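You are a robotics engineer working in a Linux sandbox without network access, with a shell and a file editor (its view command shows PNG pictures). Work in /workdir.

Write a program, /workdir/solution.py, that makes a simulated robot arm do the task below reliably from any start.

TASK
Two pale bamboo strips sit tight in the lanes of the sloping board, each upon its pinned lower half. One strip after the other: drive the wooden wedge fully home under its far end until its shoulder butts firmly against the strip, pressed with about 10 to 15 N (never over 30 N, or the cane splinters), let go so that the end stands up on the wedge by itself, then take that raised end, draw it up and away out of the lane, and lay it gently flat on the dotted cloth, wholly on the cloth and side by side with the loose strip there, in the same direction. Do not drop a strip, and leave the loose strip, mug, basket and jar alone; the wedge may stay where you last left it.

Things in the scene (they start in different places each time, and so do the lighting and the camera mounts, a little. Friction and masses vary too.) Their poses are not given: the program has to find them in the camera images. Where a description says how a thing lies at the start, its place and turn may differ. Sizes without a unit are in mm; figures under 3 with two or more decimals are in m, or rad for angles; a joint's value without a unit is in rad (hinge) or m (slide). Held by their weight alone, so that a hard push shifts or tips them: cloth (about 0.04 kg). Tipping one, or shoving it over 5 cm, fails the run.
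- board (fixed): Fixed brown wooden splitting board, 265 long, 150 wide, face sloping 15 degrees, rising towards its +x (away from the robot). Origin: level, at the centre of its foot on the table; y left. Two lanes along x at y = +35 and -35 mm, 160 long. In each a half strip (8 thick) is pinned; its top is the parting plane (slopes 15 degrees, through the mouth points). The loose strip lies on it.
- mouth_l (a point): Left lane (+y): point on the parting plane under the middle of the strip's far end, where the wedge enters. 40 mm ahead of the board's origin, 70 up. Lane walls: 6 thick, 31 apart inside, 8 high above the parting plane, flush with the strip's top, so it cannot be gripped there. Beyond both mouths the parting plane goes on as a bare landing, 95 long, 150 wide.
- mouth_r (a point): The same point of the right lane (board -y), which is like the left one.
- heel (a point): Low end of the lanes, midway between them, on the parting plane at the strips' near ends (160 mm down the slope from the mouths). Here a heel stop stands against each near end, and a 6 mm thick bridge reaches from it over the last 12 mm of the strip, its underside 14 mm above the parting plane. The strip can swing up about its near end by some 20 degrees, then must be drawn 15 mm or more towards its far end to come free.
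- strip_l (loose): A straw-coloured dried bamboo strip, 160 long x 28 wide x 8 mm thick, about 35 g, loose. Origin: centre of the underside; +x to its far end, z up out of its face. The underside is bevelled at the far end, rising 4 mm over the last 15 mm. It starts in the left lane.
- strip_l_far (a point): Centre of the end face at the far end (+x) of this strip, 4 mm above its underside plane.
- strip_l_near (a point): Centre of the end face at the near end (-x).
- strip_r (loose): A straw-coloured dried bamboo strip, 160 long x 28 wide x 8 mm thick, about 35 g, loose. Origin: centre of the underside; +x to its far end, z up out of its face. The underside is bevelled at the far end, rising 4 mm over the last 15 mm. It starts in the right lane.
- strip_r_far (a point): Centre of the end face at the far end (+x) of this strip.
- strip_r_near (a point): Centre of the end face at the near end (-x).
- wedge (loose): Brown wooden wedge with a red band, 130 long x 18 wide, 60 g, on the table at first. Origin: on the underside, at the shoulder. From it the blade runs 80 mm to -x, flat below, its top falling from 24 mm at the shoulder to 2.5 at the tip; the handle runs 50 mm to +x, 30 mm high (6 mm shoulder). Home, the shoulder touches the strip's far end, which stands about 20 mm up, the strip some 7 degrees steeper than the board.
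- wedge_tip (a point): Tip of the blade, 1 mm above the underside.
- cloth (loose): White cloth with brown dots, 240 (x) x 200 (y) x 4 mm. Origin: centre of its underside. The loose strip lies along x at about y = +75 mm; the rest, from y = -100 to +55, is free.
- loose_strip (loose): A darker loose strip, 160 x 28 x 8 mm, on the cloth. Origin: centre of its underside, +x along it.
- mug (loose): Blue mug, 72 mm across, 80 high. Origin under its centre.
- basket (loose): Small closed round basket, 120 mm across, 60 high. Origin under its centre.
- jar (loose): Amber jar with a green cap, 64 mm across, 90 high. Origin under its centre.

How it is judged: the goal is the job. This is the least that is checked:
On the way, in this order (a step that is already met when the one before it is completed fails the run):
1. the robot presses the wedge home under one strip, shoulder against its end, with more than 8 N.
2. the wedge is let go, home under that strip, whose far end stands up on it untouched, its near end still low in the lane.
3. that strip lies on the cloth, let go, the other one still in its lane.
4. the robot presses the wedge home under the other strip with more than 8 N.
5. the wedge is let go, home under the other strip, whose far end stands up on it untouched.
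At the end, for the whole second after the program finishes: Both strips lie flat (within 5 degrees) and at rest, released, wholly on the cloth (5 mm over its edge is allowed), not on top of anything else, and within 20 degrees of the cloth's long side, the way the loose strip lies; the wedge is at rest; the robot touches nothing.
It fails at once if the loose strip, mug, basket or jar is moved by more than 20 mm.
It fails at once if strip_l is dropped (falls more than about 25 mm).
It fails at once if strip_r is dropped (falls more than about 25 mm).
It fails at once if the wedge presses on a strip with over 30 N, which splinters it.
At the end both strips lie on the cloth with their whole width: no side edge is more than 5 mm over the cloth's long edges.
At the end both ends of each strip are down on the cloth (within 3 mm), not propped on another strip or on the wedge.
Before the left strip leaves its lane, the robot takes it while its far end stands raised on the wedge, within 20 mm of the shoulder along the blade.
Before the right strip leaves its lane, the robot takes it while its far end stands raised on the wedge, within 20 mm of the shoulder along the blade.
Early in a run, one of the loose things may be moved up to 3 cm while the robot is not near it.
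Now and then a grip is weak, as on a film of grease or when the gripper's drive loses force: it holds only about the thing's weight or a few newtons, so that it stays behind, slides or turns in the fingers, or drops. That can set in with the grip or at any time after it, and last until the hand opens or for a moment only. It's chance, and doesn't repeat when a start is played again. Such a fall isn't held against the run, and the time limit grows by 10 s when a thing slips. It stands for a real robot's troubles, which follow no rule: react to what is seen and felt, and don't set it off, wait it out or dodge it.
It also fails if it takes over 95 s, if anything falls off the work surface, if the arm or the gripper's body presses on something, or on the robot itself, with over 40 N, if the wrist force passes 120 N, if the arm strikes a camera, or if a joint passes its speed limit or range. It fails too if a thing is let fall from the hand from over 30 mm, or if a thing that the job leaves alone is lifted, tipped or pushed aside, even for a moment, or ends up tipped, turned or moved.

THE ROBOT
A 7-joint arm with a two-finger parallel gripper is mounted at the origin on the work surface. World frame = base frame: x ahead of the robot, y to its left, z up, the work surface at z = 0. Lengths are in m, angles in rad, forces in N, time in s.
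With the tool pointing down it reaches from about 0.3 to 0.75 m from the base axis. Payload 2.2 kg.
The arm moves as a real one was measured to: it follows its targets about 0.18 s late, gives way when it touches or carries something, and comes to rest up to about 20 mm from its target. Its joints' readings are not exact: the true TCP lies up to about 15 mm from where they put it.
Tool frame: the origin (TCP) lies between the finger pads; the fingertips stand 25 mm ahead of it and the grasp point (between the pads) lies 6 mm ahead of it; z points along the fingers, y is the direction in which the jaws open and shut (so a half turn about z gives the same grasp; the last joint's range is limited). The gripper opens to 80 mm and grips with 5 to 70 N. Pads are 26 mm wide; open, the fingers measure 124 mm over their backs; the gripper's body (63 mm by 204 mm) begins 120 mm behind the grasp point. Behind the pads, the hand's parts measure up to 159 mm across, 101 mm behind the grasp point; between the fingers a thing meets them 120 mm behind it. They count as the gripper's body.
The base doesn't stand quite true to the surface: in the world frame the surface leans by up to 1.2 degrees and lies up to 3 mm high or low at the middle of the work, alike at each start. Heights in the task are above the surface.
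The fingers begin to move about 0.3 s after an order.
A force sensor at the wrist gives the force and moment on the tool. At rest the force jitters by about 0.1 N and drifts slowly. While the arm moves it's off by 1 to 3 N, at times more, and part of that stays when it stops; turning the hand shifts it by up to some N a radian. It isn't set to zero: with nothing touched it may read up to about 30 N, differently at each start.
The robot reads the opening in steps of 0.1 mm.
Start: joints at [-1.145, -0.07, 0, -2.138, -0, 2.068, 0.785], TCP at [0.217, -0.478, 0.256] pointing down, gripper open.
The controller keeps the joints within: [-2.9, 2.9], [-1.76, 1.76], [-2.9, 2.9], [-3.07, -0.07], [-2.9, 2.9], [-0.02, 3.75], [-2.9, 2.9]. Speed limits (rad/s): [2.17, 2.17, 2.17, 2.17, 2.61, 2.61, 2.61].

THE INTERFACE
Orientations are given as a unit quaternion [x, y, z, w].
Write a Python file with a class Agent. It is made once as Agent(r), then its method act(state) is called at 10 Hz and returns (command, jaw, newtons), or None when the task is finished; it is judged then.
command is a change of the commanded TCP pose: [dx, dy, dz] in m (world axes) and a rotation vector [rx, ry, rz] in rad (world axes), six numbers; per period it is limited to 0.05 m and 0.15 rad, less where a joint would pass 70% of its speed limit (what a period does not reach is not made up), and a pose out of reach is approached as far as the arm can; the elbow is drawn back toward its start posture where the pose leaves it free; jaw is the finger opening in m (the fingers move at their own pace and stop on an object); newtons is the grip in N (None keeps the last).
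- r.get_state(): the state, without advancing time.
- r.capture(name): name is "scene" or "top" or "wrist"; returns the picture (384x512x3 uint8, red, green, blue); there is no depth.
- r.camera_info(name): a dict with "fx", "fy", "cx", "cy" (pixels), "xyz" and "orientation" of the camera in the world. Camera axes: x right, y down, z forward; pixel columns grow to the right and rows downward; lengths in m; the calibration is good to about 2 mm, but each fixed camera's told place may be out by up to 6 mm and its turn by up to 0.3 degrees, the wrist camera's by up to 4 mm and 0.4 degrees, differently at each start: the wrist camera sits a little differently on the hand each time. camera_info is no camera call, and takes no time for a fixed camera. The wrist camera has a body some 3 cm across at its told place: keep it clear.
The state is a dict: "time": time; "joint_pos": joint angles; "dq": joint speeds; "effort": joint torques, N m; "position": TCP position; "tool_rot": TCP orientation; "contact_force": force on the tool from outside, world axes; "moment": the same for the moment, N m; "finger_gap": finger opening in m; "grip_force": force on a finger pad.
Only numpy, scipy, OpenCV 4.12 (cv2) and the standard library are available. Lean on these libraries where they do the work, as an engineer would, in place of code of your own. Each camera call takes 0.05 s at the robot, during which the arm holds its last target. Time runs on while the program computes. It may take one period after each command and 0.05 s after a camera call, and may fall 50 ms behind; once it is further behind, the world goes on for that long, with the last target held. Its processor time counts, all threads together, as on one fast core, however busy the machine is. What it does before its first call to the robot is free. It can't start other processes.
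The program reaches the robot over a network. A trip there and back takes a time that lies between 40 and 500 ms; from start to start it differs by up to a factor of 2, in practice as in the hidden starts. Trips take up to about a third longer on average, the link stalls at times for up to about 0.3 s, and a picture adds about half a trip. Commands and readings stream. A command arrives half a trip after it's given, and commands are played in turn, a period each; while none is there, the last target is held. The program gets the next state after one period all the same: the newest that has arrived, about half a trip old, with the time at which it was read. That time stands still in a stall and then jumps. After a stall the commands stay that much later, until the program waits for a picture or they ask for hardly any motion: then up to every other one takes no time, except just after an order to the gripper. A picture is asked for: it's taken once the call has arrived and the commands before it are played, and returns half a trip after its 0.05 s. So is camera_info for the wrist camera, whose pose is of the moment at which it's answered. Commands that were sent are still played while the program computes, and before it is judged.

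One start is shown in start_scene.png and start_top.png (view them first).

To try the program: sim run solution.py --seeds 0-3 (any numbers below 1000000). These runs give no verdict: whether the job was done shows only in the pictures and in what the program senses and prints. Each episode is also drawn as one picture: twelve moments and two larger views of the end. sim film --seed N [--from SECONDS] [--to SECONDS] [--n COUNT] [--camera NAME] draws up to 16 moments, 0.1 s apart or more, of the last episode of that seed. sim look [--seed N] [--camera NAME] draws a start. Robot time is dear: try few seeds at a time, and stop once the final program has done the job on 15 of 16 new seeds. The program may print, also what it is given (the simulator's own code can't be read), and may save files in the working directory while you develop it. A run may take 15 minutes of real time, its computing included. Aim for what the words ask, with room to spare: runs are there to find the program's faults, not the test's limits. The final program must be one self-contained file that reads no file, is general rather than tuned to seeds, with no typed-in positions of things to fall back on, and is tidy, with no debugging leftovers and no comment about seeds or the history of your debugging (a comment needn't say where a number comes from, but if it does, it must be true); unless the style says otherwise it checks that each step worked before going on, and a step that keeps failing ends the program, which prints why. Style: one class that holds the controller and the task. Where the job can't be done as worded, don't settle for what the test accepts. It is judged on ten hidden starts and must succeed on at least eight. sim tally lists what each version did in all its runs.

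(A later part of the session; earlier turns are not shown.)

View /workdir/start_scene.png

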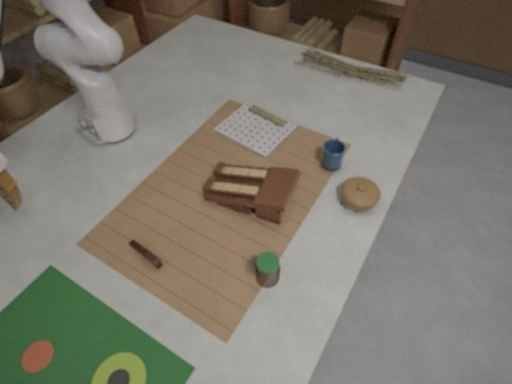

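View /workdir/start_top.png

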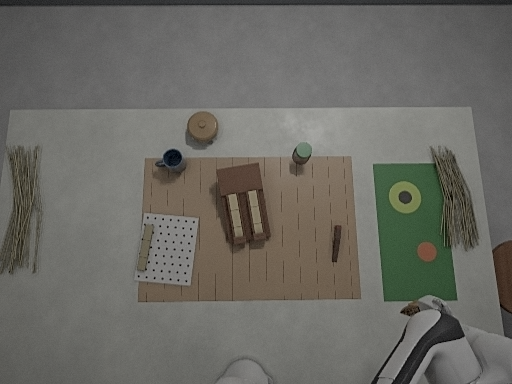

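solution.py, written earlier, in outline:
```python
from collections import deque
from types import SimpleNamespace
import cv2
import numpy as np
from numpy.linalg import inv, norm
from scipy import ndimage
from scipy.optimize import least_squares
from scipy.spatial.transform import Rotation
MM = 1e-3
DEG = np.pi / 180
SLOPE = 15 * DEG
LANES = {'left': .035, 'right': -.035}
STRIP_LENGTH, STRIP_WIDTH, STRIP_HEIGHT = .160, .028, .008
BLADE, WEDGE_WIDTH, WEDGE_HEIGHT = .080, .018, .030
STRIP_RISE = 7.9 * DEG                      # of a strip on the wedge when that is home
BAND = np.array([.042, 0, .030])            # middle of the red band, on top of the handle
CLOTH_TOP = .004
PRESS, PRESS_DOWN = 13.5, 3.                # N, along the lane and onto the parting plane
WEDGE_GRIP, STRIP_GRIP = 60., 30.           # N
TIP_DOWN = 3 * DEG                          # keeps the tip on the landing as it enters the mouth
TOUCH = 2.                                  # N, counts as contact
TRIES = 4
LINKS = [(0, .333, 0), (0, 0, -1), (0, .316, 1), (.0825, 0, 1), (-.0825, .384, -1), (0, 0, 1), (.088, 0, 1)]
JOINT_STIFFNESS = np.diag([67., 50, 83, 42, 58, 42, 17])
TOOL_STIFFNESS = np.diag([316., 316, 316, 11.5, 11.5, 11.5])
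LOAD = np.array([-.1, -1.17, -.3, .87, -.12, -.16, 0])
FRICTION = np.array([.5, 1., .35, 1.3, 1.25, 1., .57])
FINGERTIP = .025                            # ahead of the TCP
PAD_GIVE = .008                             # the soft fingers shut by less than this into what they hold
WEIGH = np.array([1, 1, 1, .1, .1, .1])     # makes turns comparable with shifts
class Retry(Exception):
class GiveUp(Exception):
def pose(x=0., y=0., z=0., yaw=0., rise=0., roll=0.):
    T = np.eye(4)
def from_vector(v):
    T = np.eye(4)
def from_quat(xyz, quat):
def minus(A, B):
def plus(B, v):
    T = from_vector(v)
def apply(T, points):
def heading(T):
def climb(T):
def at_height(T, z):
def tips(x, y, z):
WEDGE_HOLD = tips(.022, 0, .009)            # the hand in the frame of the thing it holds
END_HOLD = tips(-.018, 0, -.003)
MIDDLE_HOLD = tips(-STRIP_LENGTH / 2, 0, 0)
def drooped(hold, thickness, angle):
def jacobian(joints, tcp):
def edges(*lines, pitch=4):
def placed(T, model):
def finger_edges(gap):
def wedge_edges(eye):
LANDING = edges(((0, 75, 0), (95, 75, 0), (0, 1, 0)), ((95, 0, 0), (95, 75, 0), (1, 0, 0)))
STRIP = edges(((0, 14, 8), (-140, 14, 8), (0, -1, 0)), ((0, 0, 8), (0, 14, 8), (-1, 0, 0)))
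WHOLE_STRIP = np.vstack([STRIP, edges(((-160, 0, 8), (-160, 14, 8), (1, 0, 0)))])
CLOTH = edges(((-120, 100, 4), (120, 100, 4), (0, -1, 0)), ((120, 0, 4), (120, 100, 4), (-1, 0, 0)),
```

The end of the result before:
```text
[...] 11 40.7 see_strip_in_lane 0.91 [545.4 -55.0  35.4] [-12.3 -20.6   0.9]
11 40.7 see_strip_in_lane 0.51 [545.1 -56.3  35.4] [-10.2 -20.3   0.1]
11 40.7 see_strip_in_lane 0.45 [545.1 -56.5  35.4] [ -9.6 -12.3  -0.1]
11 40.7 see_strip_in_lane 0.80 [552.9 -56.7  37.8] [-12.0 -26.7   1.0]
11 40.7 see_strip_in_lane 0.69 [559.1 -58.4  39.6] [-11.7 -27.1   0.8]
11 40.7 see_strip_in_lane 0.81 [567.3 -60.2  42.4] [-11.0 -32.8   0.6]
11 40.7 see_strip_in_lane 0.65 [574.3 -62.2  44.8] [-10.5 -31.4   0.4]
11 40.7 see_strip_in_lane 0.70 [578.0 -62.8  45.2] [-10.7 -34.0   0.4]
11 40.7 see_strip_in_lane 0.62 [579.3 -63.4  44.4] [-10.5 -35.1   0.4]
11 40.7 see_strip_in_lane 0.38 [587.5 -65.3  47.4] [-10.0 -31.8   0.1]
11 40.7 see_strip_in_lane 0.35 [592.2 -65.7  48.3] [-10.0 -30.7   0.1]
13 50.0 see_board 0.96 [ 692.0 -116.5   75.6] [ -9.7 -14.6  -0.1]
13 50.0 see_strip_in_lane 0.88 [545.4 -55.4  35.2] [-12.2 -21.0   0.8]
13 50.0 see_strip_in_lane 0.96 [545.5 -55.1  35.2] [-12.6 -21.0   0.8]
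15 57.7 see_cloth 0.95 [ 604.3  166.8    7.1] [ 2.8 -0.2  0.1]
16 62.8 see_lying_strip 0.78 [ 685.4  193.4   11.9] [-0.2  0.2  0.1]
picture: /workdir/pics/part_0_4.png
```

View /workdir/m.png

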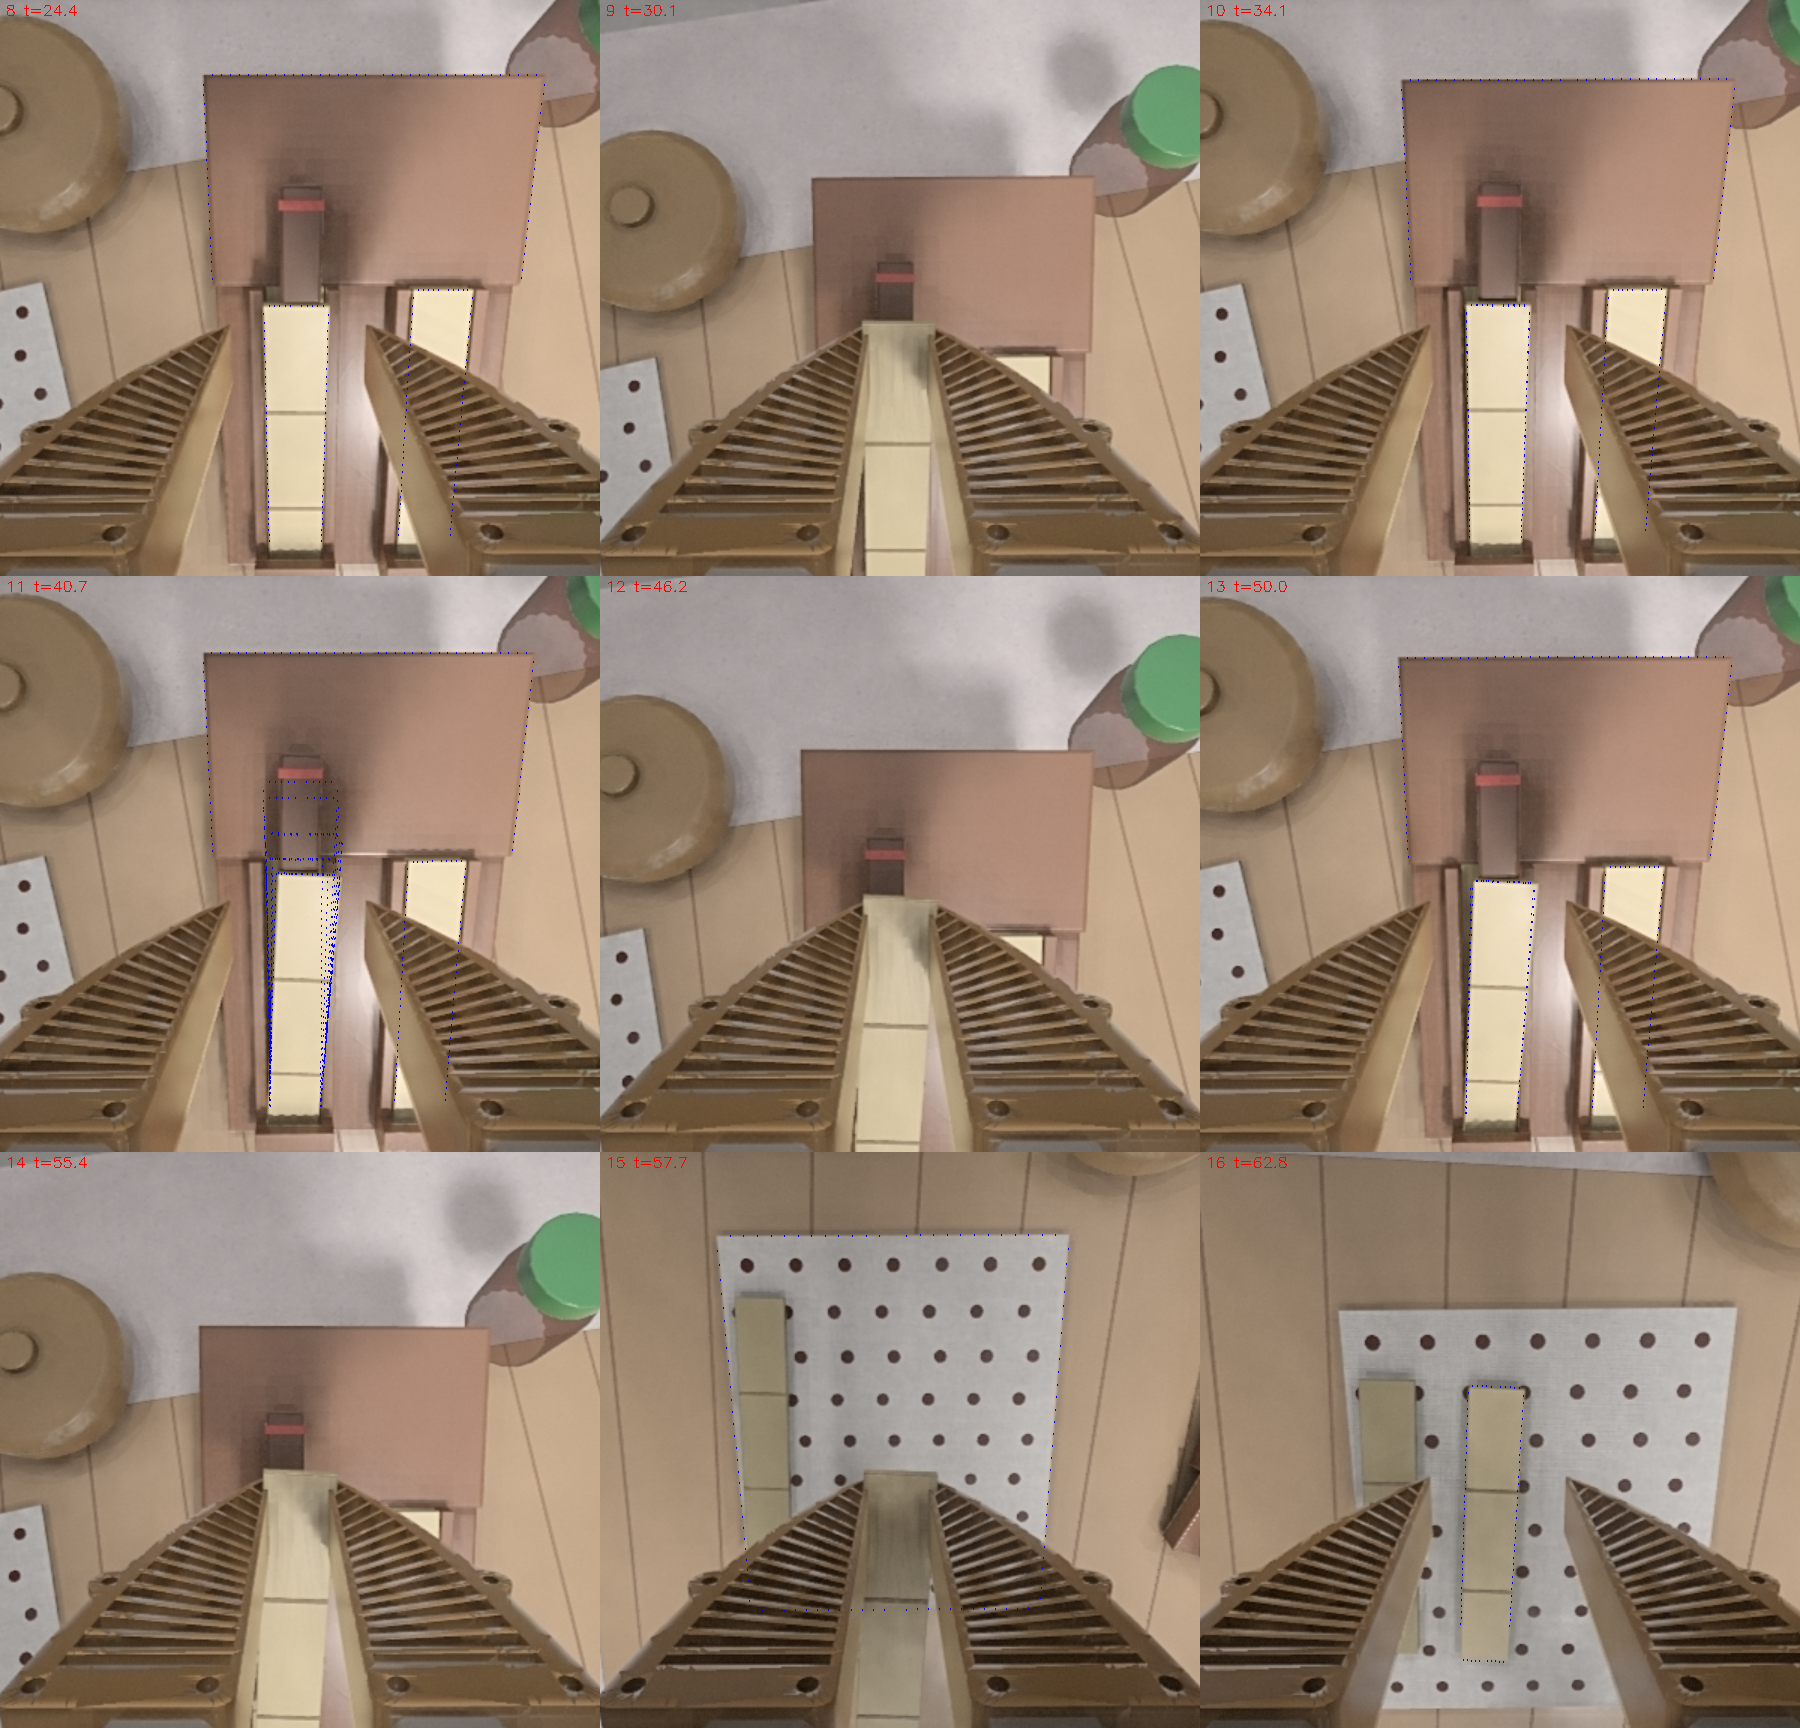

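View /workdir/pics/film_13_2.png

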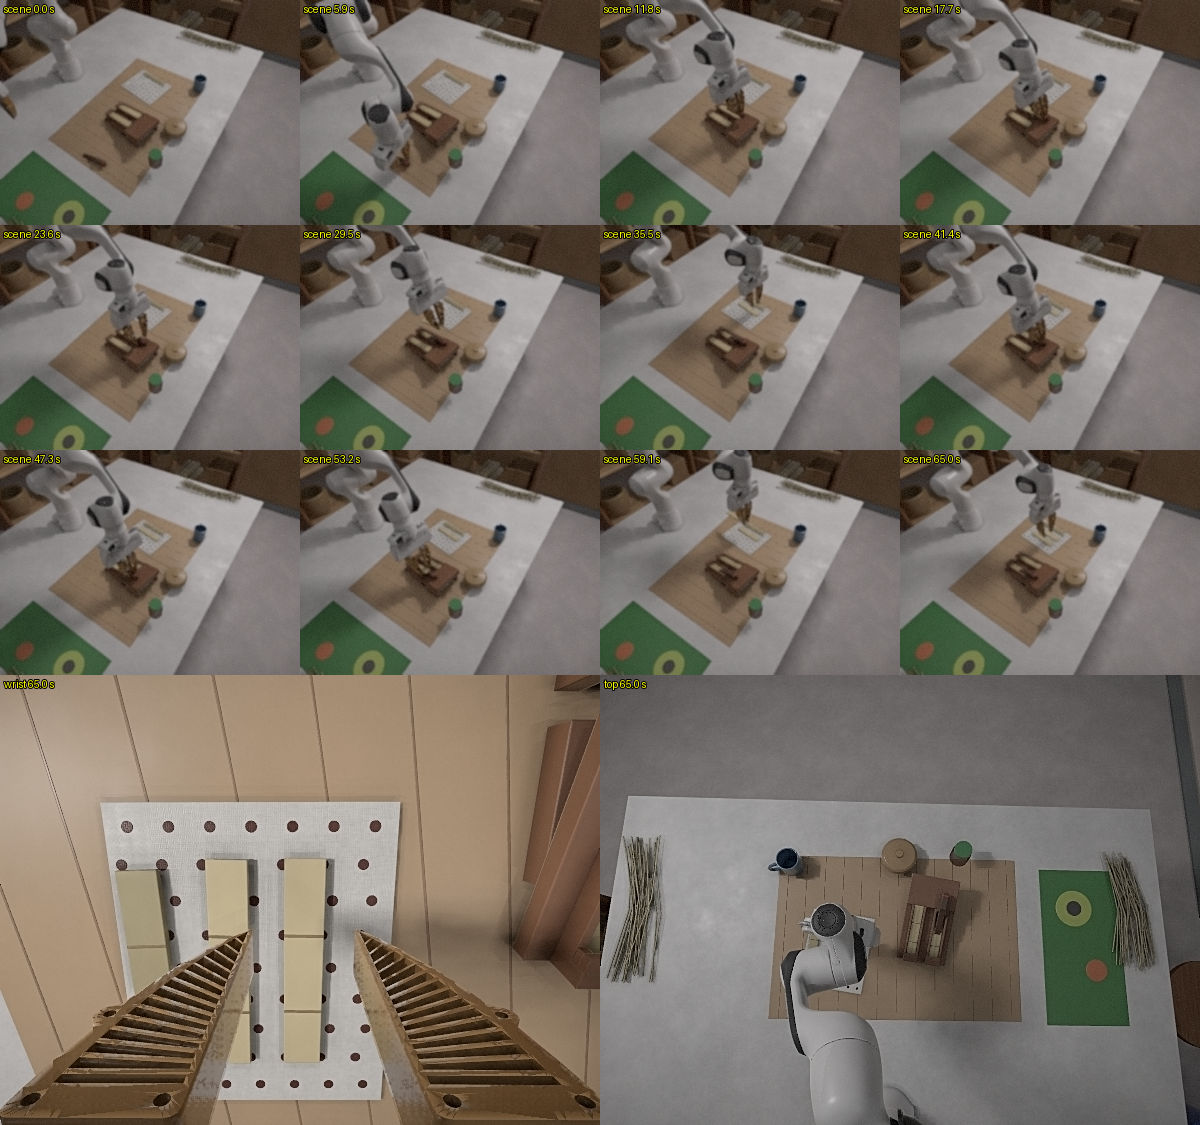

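```bash
cd /workdir; python3 show.py 157212 l 40 43.5;echo; python3 show.py 366466 l 24 36 | awk 'NR%2'; echo;python3 show.py 335204 l | cut -c1-32 | paste - - - -; cat > b6.py <<'E'
import pickle,glob,sys
from solution import *
np.set_printoptions(precision=2,suppress=True,linewidth=200)
R=[]
for f in sys.argv[1:]:
    L=pickle.load(open(f'd/r_{f}.pkl','rb'))['log']
    for i in range(9,len(L)-4):
        if L[i-1]['n'][-2:]==['settle','wait'] and L[i]['n'][-1:]==['settle']:
            k=i
            while k<i+4 and L[k]['n'][-1:]==['settle']:k+=1
            l=L[k];J=jacobian(l['st']['joint_pos'],l['st']['position']);P=np.linalg.pinv(J)
            e=P@minus(L[i]['goal']@inv(L[i]['tw']),l['hand']@inv(l['tw']));d=P@minus(L[i-3]['goal'],L[i-8]['goal'])
            R.append((e,d,(JOINT_STIFFNESS+J.T@TOOL_STIFFNESS@J)@e+L[k-3]['lead']))
e,d,t=np.array(R).transpose(1,0,2)
for j in range(7):print(j,*[np.array([m.sum(),e[m,j].mean()*1e3,e[m,j].std()*1e3,t[m,j].mean()]) for m in(d[:,j]>.008,d[:,j]<-.008)])
E
python3 b6.py 366466 335204 942028 157212;  python3 show.py 366466 p 7 8 9 10 12 14 >/dev/null
```

View /workdir/m.png

```text
40.0 take_wedge/close_on        [ 23.9  31.5   8.7] [ 0.6 -0.4 -0.7 -0.1 -0.1  0.4] [-0.0  0.1 -0.1] 25.0 0
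40.3 bring_wedge/move           [ 24.1  32.2   8.9] [ 0.8  0.3 -3.4 -0.0 -0.1  0.4] [-0.2 -0.1  0.0] 15.0 45
40.4 bring_wedge/move           [ 24.2  32.2   8.9] [  0.9   0.3 -10.3  -0.0  -0.1   0.4] [ 0.0 -0.0  0.1] 17.7 4
40.5 bring_wedge/move           [ 24.2  32.2   8.9] [  0.9   0.3 -18.5  -0.0  -0.2   0.4] [-0.2  0.1 -0.3] 17.7 4
40.6 bring_wedge/move           [ 24.1  32.2  10.6] [  0.8   0.2 -23.8  -0.0  -0.1   0.4] [ 0.1  0.1 -1.0] 17.7 4
40.7 bring_wedge/move           [ 24.7  32.1  15.5] [  1.4   0.1 -21.8  -0.0   0.0   0.3] [ 0.4  0.7 -0.8] 17.6 4
40.8 bring_wedge/move           [ 26.0  32.0  23.1] [  0.4   1.8 -14.3   0.0   0.1   0.3] [ 0.2 -0.0 -0.5] 17.1 4
40.9 bring_wedge/move           [ 27.2  32.0  31.1] [-4.9  6.6 -6.3  0.1  0.3  0.2] [ 0.1 -0.2  0.9] 11.9 0
41.0 put_wedge_down/wait        [ 28.2  32.0  37.2] [ 0.0  0.0  0.0  0.0  0.0  0.0] [ 0.7 -0.3  0.3] 1.5 0
41.1 put_wedge_down/wait        [ 28.8  31.4  38.5] [ 0.6 -0.6  1.3 -0.0 -0.0 -0.1] [ 0.0  0.7  0.2] 0.4 0
41.2 put_wedge_down/let_go      [ 29.4  28.8  38.5] [ 1.2 -3.2  1.3 -0.0 -0.0 -0.3] [ 0.5 -0.3 -0.1] 0.4 0
41.3 put_wedge_down/let_go      [ 29.4  28.7  38.5] [ 1.2 -3.3  1.3 -0.0 -0.0 -0.3] [ 0.5  0.2 -0.4] 0.4 0
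41.4 put_wedge_down/let_go      [ 29.3  30.3  38.5] [ 1.1 -1.7  1.3  0.0 -0.0 -0.2] [ 0.3  0.5  0.1] 0.4 0
41.5 put_wedge_down/let_go      [ 29.2  31.3  38.6] [ 1.0 -0.7  1.3  0.1 -0.0 -0.1] [ 0.2  0.4 -0.0] 0.4 0
41.6 put_wedge_down/let_go      [ 29.2  31.6  38.6] [ 1.0 -0.4  1.3  0.1 -0.0 -0.1] [ 0.3  0.1 -0.3] 1.6 0
41.7 put_wedge_down/let_go      [ 29.2  31.6  38.6] [ 1.0 -0.4  1.3  0.1 -0.0 -0.1] [ 0.4  0.2 -0.2] 9.7 0
41.8 put_wedge_down/let_go      [ 29.2  31.6  38.6] [ 1.0 -0.4  1.3  0.1 -0.0 -0.1] [ 0.4  0.3 -0.1] 19.5 0
41.9 put_wedge_down/let_go      [ 29.2  31.6  38.6] [ 1.0 -0.4  1.3  0.1 -0.0 -0.1] [ 0.3  0.2 -0.2] 29.5 0
42.0 travel/move                [ 29.2  31.7  38.6] [ 0.8 -0.2 -1.4  0.1 -0.0 -0.0] [ 0.3  0.2 -0.1] 38.6 0
42.1 travel/move                [ 29.2  31.7  38.6] [ 0.3  0.1 -7.9  0.1 -0.0 -0.0] [ 0.2  0.3 -0.4] 49.4 0
42.2 travel/move                [ 29.2  31.6  38.6] [  1.9   0.8 -14.1   0.1  -0.0  -0.1] [ 0.1  0.2 -0.1] 55.1 0
42.3 travel/move                [ 29.2  31.4  38.8] [  8.1   1.7 -15.5   0.1  -0.0  -0.2] [-0.2  0.0 -0.6] 55.9 0
42.4 travel/move                [ 29.4  30.9  41.0] [ 11.0   1.7 -14.0   0.0  -0.0  -0.0] [ 0.1  0.2 -1.1] 56.0 0
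42.5 settle/wait                [ 30.2  30.4  45.9] [11.7  1.3 -9.1 -0.1 -0.2  0.2] [ 0.3 -0.0 -0.5] 56.0 0
42.6 settle/wait                [ 28.2  29.6  50.2] [ 9.7  0.5 -4.8 -0.3 -0.3  0.4] [-0.0  0.6  0.1] 56.0 0
42.7 settle/wait                [ 24.1  28.9  52.7] [ 5.6 -0.1 -2.3 -0.3 -0.2  0.5] [-0.2  0.6  0.1] 56.0 0
42.8 take_wedge/settle          [ 21.4  28.7  53.7] [ 2.9 -0.3 -1.3 -0.3 -0.1  0.5] [ 0.2  0.3 -0.0] 56.0 0
42.9 take_wedge/settle          [ 20.0  28.6  53.8] [ 1.5 -0.4 -1.2 -0.3 -0.1  0.5] [-0.1  0.3 -0.5] 56.0 0
43.1 take_wedge/move            [ 19.4  29.0  53.4] [ 0.2 -0.7  0.5 -0.3 -0.1  0.3] [ 0.2  0.3 -0.6] 56.0 0
43.2 take_wedge/move            [ 19.4  29.0  53.4] [-1.0 -1.2  5.3 -0.3 -0.1 -0.3] [ 0.1  0.2 -0.5] 56.0 0
43.3 take_wedge/move            [ 19.4  29.0  53.4] [-2.2 -1.8 10.1 -0.2 -0.0 -0.9] [ 0.1  0.1 -0.6] 56.0 0
43.4 take_wedge/move            [ 19.1  29.1  53.0] [-3.0 -1.9 11.8 -0.2  0.0 -1.1] [ 0.2  0.2 -0.3] 56.0 0

24.0 look_at_lane/settle        [-16.6  34.5  39.3] [ 3.3 -0.5 -0.7 -0.1 -0.4  0.1] [ 0.0  0.1  0.3] 56.0 0
24.5 draw_strip/move            [-20.1  33.6  42.4] [ 0.8 -0.6  0.4 -0.1 -0.1  0.1] [ 0.8  0.0  0.6] 56.0 0
24.7 draw_strip/move            [-20.2  33.6  42.3] [ 0.9 -0.7  5.3 -0.1  1.4  0.2] [ 0.8 -0.2  0.7] 56.0 0
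24.9 draw_strip/move            [-21.2  34.2  41.4] [ 0.3 -0.2 11.9  0.0  3.6  0.3] [ 1.0 -0.1  1.0] 55.7 0
25.1 draw_strip/move            [-21.0  35.3  38.0] [  0.2   0.8  15.9   0.1   4.5   0.5] [ 0.1  0.2  0.4] 44.8 0
25.3 draw_strip/move            [-20.2  34.6  29.2] [ 0.1  0.0 12.1 -0.1  3.5  0.5] [ 0.1 -0.2 -0.0] 44.0 0
25.5 settle/wait                [-20.5  34.3  22.5] [-0.8 -0.2  6.0 -0.2  2.1  0.4] [-0.3 -0.1  1.1] 44.0 0
25.7 settle/wait                [-20.2  34.4  17.6] [-1.2 -0.1  1.1 -0.2  0.5  0.3] [ 0.3 -0.1  0.5] 44.0 0
25.9 draw_strip/close_on        [-20.9  34.6  15.5] [-2.1 -0.0 -1.1 -0.1  0.1  0.3] [ 0.4 -0.1  0.4] 44.0 0
26.1 draw_strip/close_on        [-20.6  34.6  15.6] [-1.8  0.0 -0.9 -0.1  0.1  0.3] [ 0.6 -0.1  0.5] 44.0 0
26.3 draw_strip/close_on        [-20.1  34.7  15.8] [-1.3  0.1 -0.7 -0.1 -0.0  0.3] [ 0.5 -0.2  0.5] 44.0 0
26.4 draw_strip/close_on        [-20.0  34.7  15.9] [-1.2  0.1 -0.7 -0.1 -0.0  0.3] [ 0.3 -0.2  0.2] 42.9 0
26.7 draw_strip/move            [-19.5  35.1  16.1] [-0.3  0.5 -1.6 -0.0  0.4  0.2] [ 0.2 -0.5  0.2] 25.4 30
26.9 draw_strip/move            [-19.5  35.1  16.1] [ 1.1  0.5 -4.5 -0.0  1.7  0.2] [-0.1 -0.6  0.2] 25.4 30
27.1 draw_strip/move            [-18.0  34.9  16.8] [ 4.1  0.3 -7.8  0.0  3.2  0.0] [-0.5  0.2 -0.1] 25.4 30
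27.3 draw_strip/move            [-16.7  34.4  19.2] [-3.5 -0.2 -8.3  0.1  2.3 -0.4] [-0.4  0.1  0.2] 25.4 30
27.5 draw_strip/move            [-16.1  34.8  23.3] [-13.4   0.2  -6.4  -0.0   0.6  -0.2] [-0.7 -0.1  0.7] 25.4 30
27.7 draw_strip/move            [-11.7  34.7  25.7] [-15.0   0.1  -5.3  -0.0   0.5  -0.3] [ 0.3  0.0 -0.1] 25.4 30
27.9 draw_strip/move            [-2.6 33.9 30.3] [-7.2 -0.6 -3.5 -0.2  0.1 -0.2] [ 0.1 -0.4  0.4] 25.4 30
28.1 draw_strip/move            [  3.1  33.8  32.6] [ -4.1  -0.7 -15.0  -0.2  -1.1  -0.1] [ 0.6  0.3 -0.0] 25.4 30
28.3 draw_strip/move            [  5.1  33.9  34.1] [ -3.6  -0.6 -22.4  -0.2  -1.4  -0.1] [ 0.1 -0.4 -0.1] 25.4 30
28.5 draw_strip/wait            [  8.1  33.7  43.5] [ -0.1  -0.7 -12.9  -0.3  -0.3  -0.1] [ 1.0  0.5 -0.4] 25.4 30
28.9 travel/move                [ 173.7 -239.4  125.0] [ 5.3 -4.0  1.2 -0.3 -0.3 -0.2] [ 0.5  0.1  0.2] 25.4 30
29.1 travel/move                [ 173.6 -239.5  124.9] [ 21.8 -28.7  -2.6  -0.5  -2.9  -0.2] [ 0.4 -0.3  0.2] 25.4 30
29.3 travel/move                [ 169.5 -233.8  123.0] [ 46.0 -64.4  -7.2  -1.0  -6.4   0.0] [ 0.5 -1.2 -0.5] 25.4 30
29.5 travel/move                [ 149.5 -204.5  123.2] [ 61.0 -85.4  -6.5  -0.9  -8.4   0.1] [ 1.6 -0.8  0.0] 25.4 30
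29.7 travel/move                [ 119.8 -160.2  127.3] [ 66.6 -91.1  -1.0  -1.1  -9.4   0.3] [-0.1  0.3  0.5] 25.4 30
29.9 travel/move                [  79.1 -108.6  127.9] [ 55.5 -80.2  10.4  -1.5  -8.5   0.5] [-0.6 -0.4 -0.0] 25.4 30
30.1 travel/move                [ 40.4 -61.2 125.3] [ 35.2 -57.5  14.2  -0.6  -6.2  -0.0] [ 0.2 -0.2 -0.8] 25.4 30
30.3 settle/wait                [ 14.2 -25.3 120.0] [ 12.9 -25.2   9.9  -0.2  -2.8  -0.1] [ 0.4  1.0 -0.2] 25.4 30
30.5 settle/wait                [  0.9  -4.4 112.0] [ 0.7 -4.4  2.0 -0.1 -0.5 -0.0] [-0.2  0.4 -0.1] 25.4 30
31.0 lower/move                 [   0.9    7.9  109.6] [-0.7 -2.5  2.2 -0.1  0.0 -0.2] [ 0.2 -0.3  0.1] 25.4 30
31.3 lower/move                 [   0.8    8.1  109.6] [-10.5  -4.6  15.7  -0.1   0.2  -0.2] [ 0.4 -0.1  0.2] 25.4 30
31.5 lower/move                 [   1.6    9.7  107.0] [-24.8  -6.5  34.2   0.1   0.3  -0.2] [ 0.2  0.1  0.3] 25.4 30
31.7 lower/move                 [  8.7  12.0  95.9] [-34.1  -7.9  45.8   0.1   0.2   0.0] [-0.0  0.0  0.7] 25.4 30
31.9 lower/move                 [ 23.0  14.7  75.1] [-32.9  -8.2  43.1   0.1   0.1   0.1] [-0.1  0.0  0.3] 25.4 30
32.1 lower/move                 [ 39.6  18.2  50.2] [-21.6  -5.8  25.5   0.1   0.1   0.1] [ 0.5 -0.5 -0.7] 25.4 30
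32.3 settle/wait                [ 52.3  21.5  30.7] [-8.9 -2.5  6.0 -0.0  0.1  0.1] [ 1.0  0.4 -0.1] 25.4 30
32.5 lower/settle               [ 57.7  23.4  22.4] [-3.4 -0.6 -2.2 -0.1  0.2  0.1] [-0.1  0.0 -0.0] 25.4 30
32.7 lower/move                 [ 60.3  23.9  22.1] [-0.9 -0.1 -1.5 -0.0  0.1  0.0] [ 0.0  0.0  0.0] 25.4 30
32.9 lower/move                 [ 61.2  23.5  22.4] [-0.0 -0.5  5.3 -0.0  0.0 -0.1] [-0.2 -0.1 -0.1] 25.4 30
33.1 lower/move                 [ 61.5  23.1  22.4] [ 0.3 -0.8 11.6 -0.1 -0.0 -0.0] [ 0.0  0.0  0.2] 25.4 30
33.3 lower/touch_down           [ 61.5  23.8  19.4] [ 0.2 -0.1 11.3 -0.2 -0.1  0.1] [ 0.1 -0.0 -0.2] 25.4 30
33.5 lower/touch_down           [ 61.0  23.6  11.9] [-0.2 -0.3  6.7 -0.2 -0.0  0.0] [ 0.2  0.1 -0.0] 25.4 30
33.7 lower/touch_down           [ 60.6  22.8   7.0] [-0.6 -1.1  4.8 -0.2  0.1 -0.0] [-0.0 -0.2  0.1] 25.4 30
33.9 lower/touch_down           [ 60.7  22.3   3.6] [-0.5 -1.6  4.4 -0.2  0.1 -0.1] [-0.0 -0.3 -0.2] 25.4 30
34.1 lay_strip/let_go           [ 60.8  22.3   2.4] [-0.4 -1.6  0.0 -0.2  0.1 -0.1] [-0.5 -0.9  3.7] 25.4 32
34.3 lay_strip/let_go           [ 61.0  22.5   2.5] [-0.2 -1.4  0.1 -0.3  0.0 -0.1] [-1.2 -1.3  3.0] 25.4 31
34.5 lay_strip/let_go           [ 61.2  23.1   2.7] [-0.0 -0.9  0.3 -0.1  0.0 -0.2] [-0.4  0.7  1.6] 28.3 1
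34.7 lay_strip/move             [ 62.5  25.5   3.5] [  1.0   1.5 -12.5   0.2  -0.2  -0.5] [-0.1  0.2  0.2] 43.6 0
34.9 lay_strip/move             [ 62.9  25.7   3.8] [  7.5   1.7 -38.0   0.4  -0.2  -0.4] [-0.0 -0.3 -0.6] 44.0 0
35.1 lay_strip/move             [ 62.9  24.4  13.4] [ 20.7   0.3 -47.5   0.2  -0.1  -0.1] [ 0.1 -0.1 -1.3] 44.0 0
35.3 settle/wait                [ 59.8  25.1  39.5] [ 19.8   1.1 -24.5   0.1  -0.0  -0.0] [ 1.0 -0.4  0.4] 44.0 0
35.5 settle/wait                [ 49.0  27.1  61.8] [ 9.0  3.1 -2.2  0.1 -0.1  0.0] [-0.1  0.4  0.7] 44.0 0
35.7 lay_strip/settle           [ 42.4  25.1  68.3] [ 2.3  1.1  4.3  0.0 -0.2  0.1] [ 0.3  0.2  0.3] 44.0 0
35.9 lay_strip/settle           [ 40.6  22.3  66.3] [ 0.7 -1.6  2.3 -0.2  0.1 -0.1] [ 0.4  0.2 -0.1] 55.0 0

0.0 travel/move                [	2.4 travel/move                [	2.7 settle/wait                [	3.1 take_wedge/settle          [
3.9 take_wedge/move            [	4.2 settle/wait                [	4.4 take_wedge/settle          [	5.3 take_wedge/move            [
5.6 settle/wait                [	6.8 take_wedge/settle          [	7.6 take_wedge/close_on        [	9.3 travel/move                [
9.6 settle/wait                [	10.1 bring_wedge/settle         	11.1 travel/move                	11.4 settle/wait                
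11.6 bring_wedge/settle         	12.7 bring_wedge/move           	13.0 settle/wait                	13.2 bring_wedge/settle         
14.2 bring_wedge/touch_down     	19.9 raise_strip/drive_wedge    	20.0 drive_wedge/wait           	20.7 raise_strip/let_go         
21.4 look_at_lane/move          	21.7 settle/wait                	22.0 look_at_lane/settle        	23.3 draw_strip/move            
23.6 settle/wait                	23.7 draw_strip/settle          	24.4 draw_strip/close_on        	26.2 draw_strip/move            
26.5 draw_strip/wait            	28.2 travel/move                	28.5 settle/wait                	28.9 lay_strip/settle           
30.3 lower/move                 	30.6 settle/wait                	30.9 lower/settle               	31.5 lower/move                 
32.2 lower/touch_down           	32.8 lay_strip/let_go           	33.5 lay_strip/move             	33.8 settle/wait                
34.2 lay_strip/settle           	36.0 travel/move                	36.3 settle/wait                	36.4 take_wedge/settle          
37.7 take_wedge/move            	38.0 settle/wait                	38.1 take_wedge/settle          	38.9 take_wedge/close_on        
40.7 bring_wedge/move           	41.0 settle/wait                	41.2 bring_wedge/settle         	42.2 bring_wedge/touch_down     
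47.5 raise_strip/drive_wedge    	47.6 drive_wedge/wait           	48.3 raise_strip/let_go         	49.0 look_at_lane/move          
49.3 settle/wait                	49.5 look_at_lane/settle        	50.5 draw_strip/move            	50.8 settle/wait                
50.9 draw_strip/settle          	51.6 draw_strip/close_on        	53.4 draw_strip/move            	53.7 draw_strip/wait            
55.5 travel/move                	55.8 settle/wait                	56.2 lay_strip/settle           	57.6 lower/move                 
57.9 settle/wait                	58.2 lower/settle               	58.8 lower/move                 	59.4 lower/touch_down           
60.0 lay_strip/let_go           	60.7 lay_strip/move             	61.0 settle/wait                	61.4 lay_strip/settle           
61.7                            			
0 [33.    0.35  1.62  0.12] [20.   -1.77  2.36  0.13]
1 [63.   -2.03  3.92 -0.68] [19.   -0.29  2.43 -0.03]
2 [26.    1.64  2.35  0.43] [13.    0.68  1.28  0.09]
3 [47.    1.63  5.31  0.47] [32.    0.87  3.18  0.34]
4 [26.    3.99  4.57  0.29] [25.    0.07  3.86  0.02]
5 [44.   -4.81  3.41  0.  ] [28.    3.25  5.23  0.21]
6 [26.   -0.26  4.34  0.01] [30.   -3.35  4.91 -0.09]
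```

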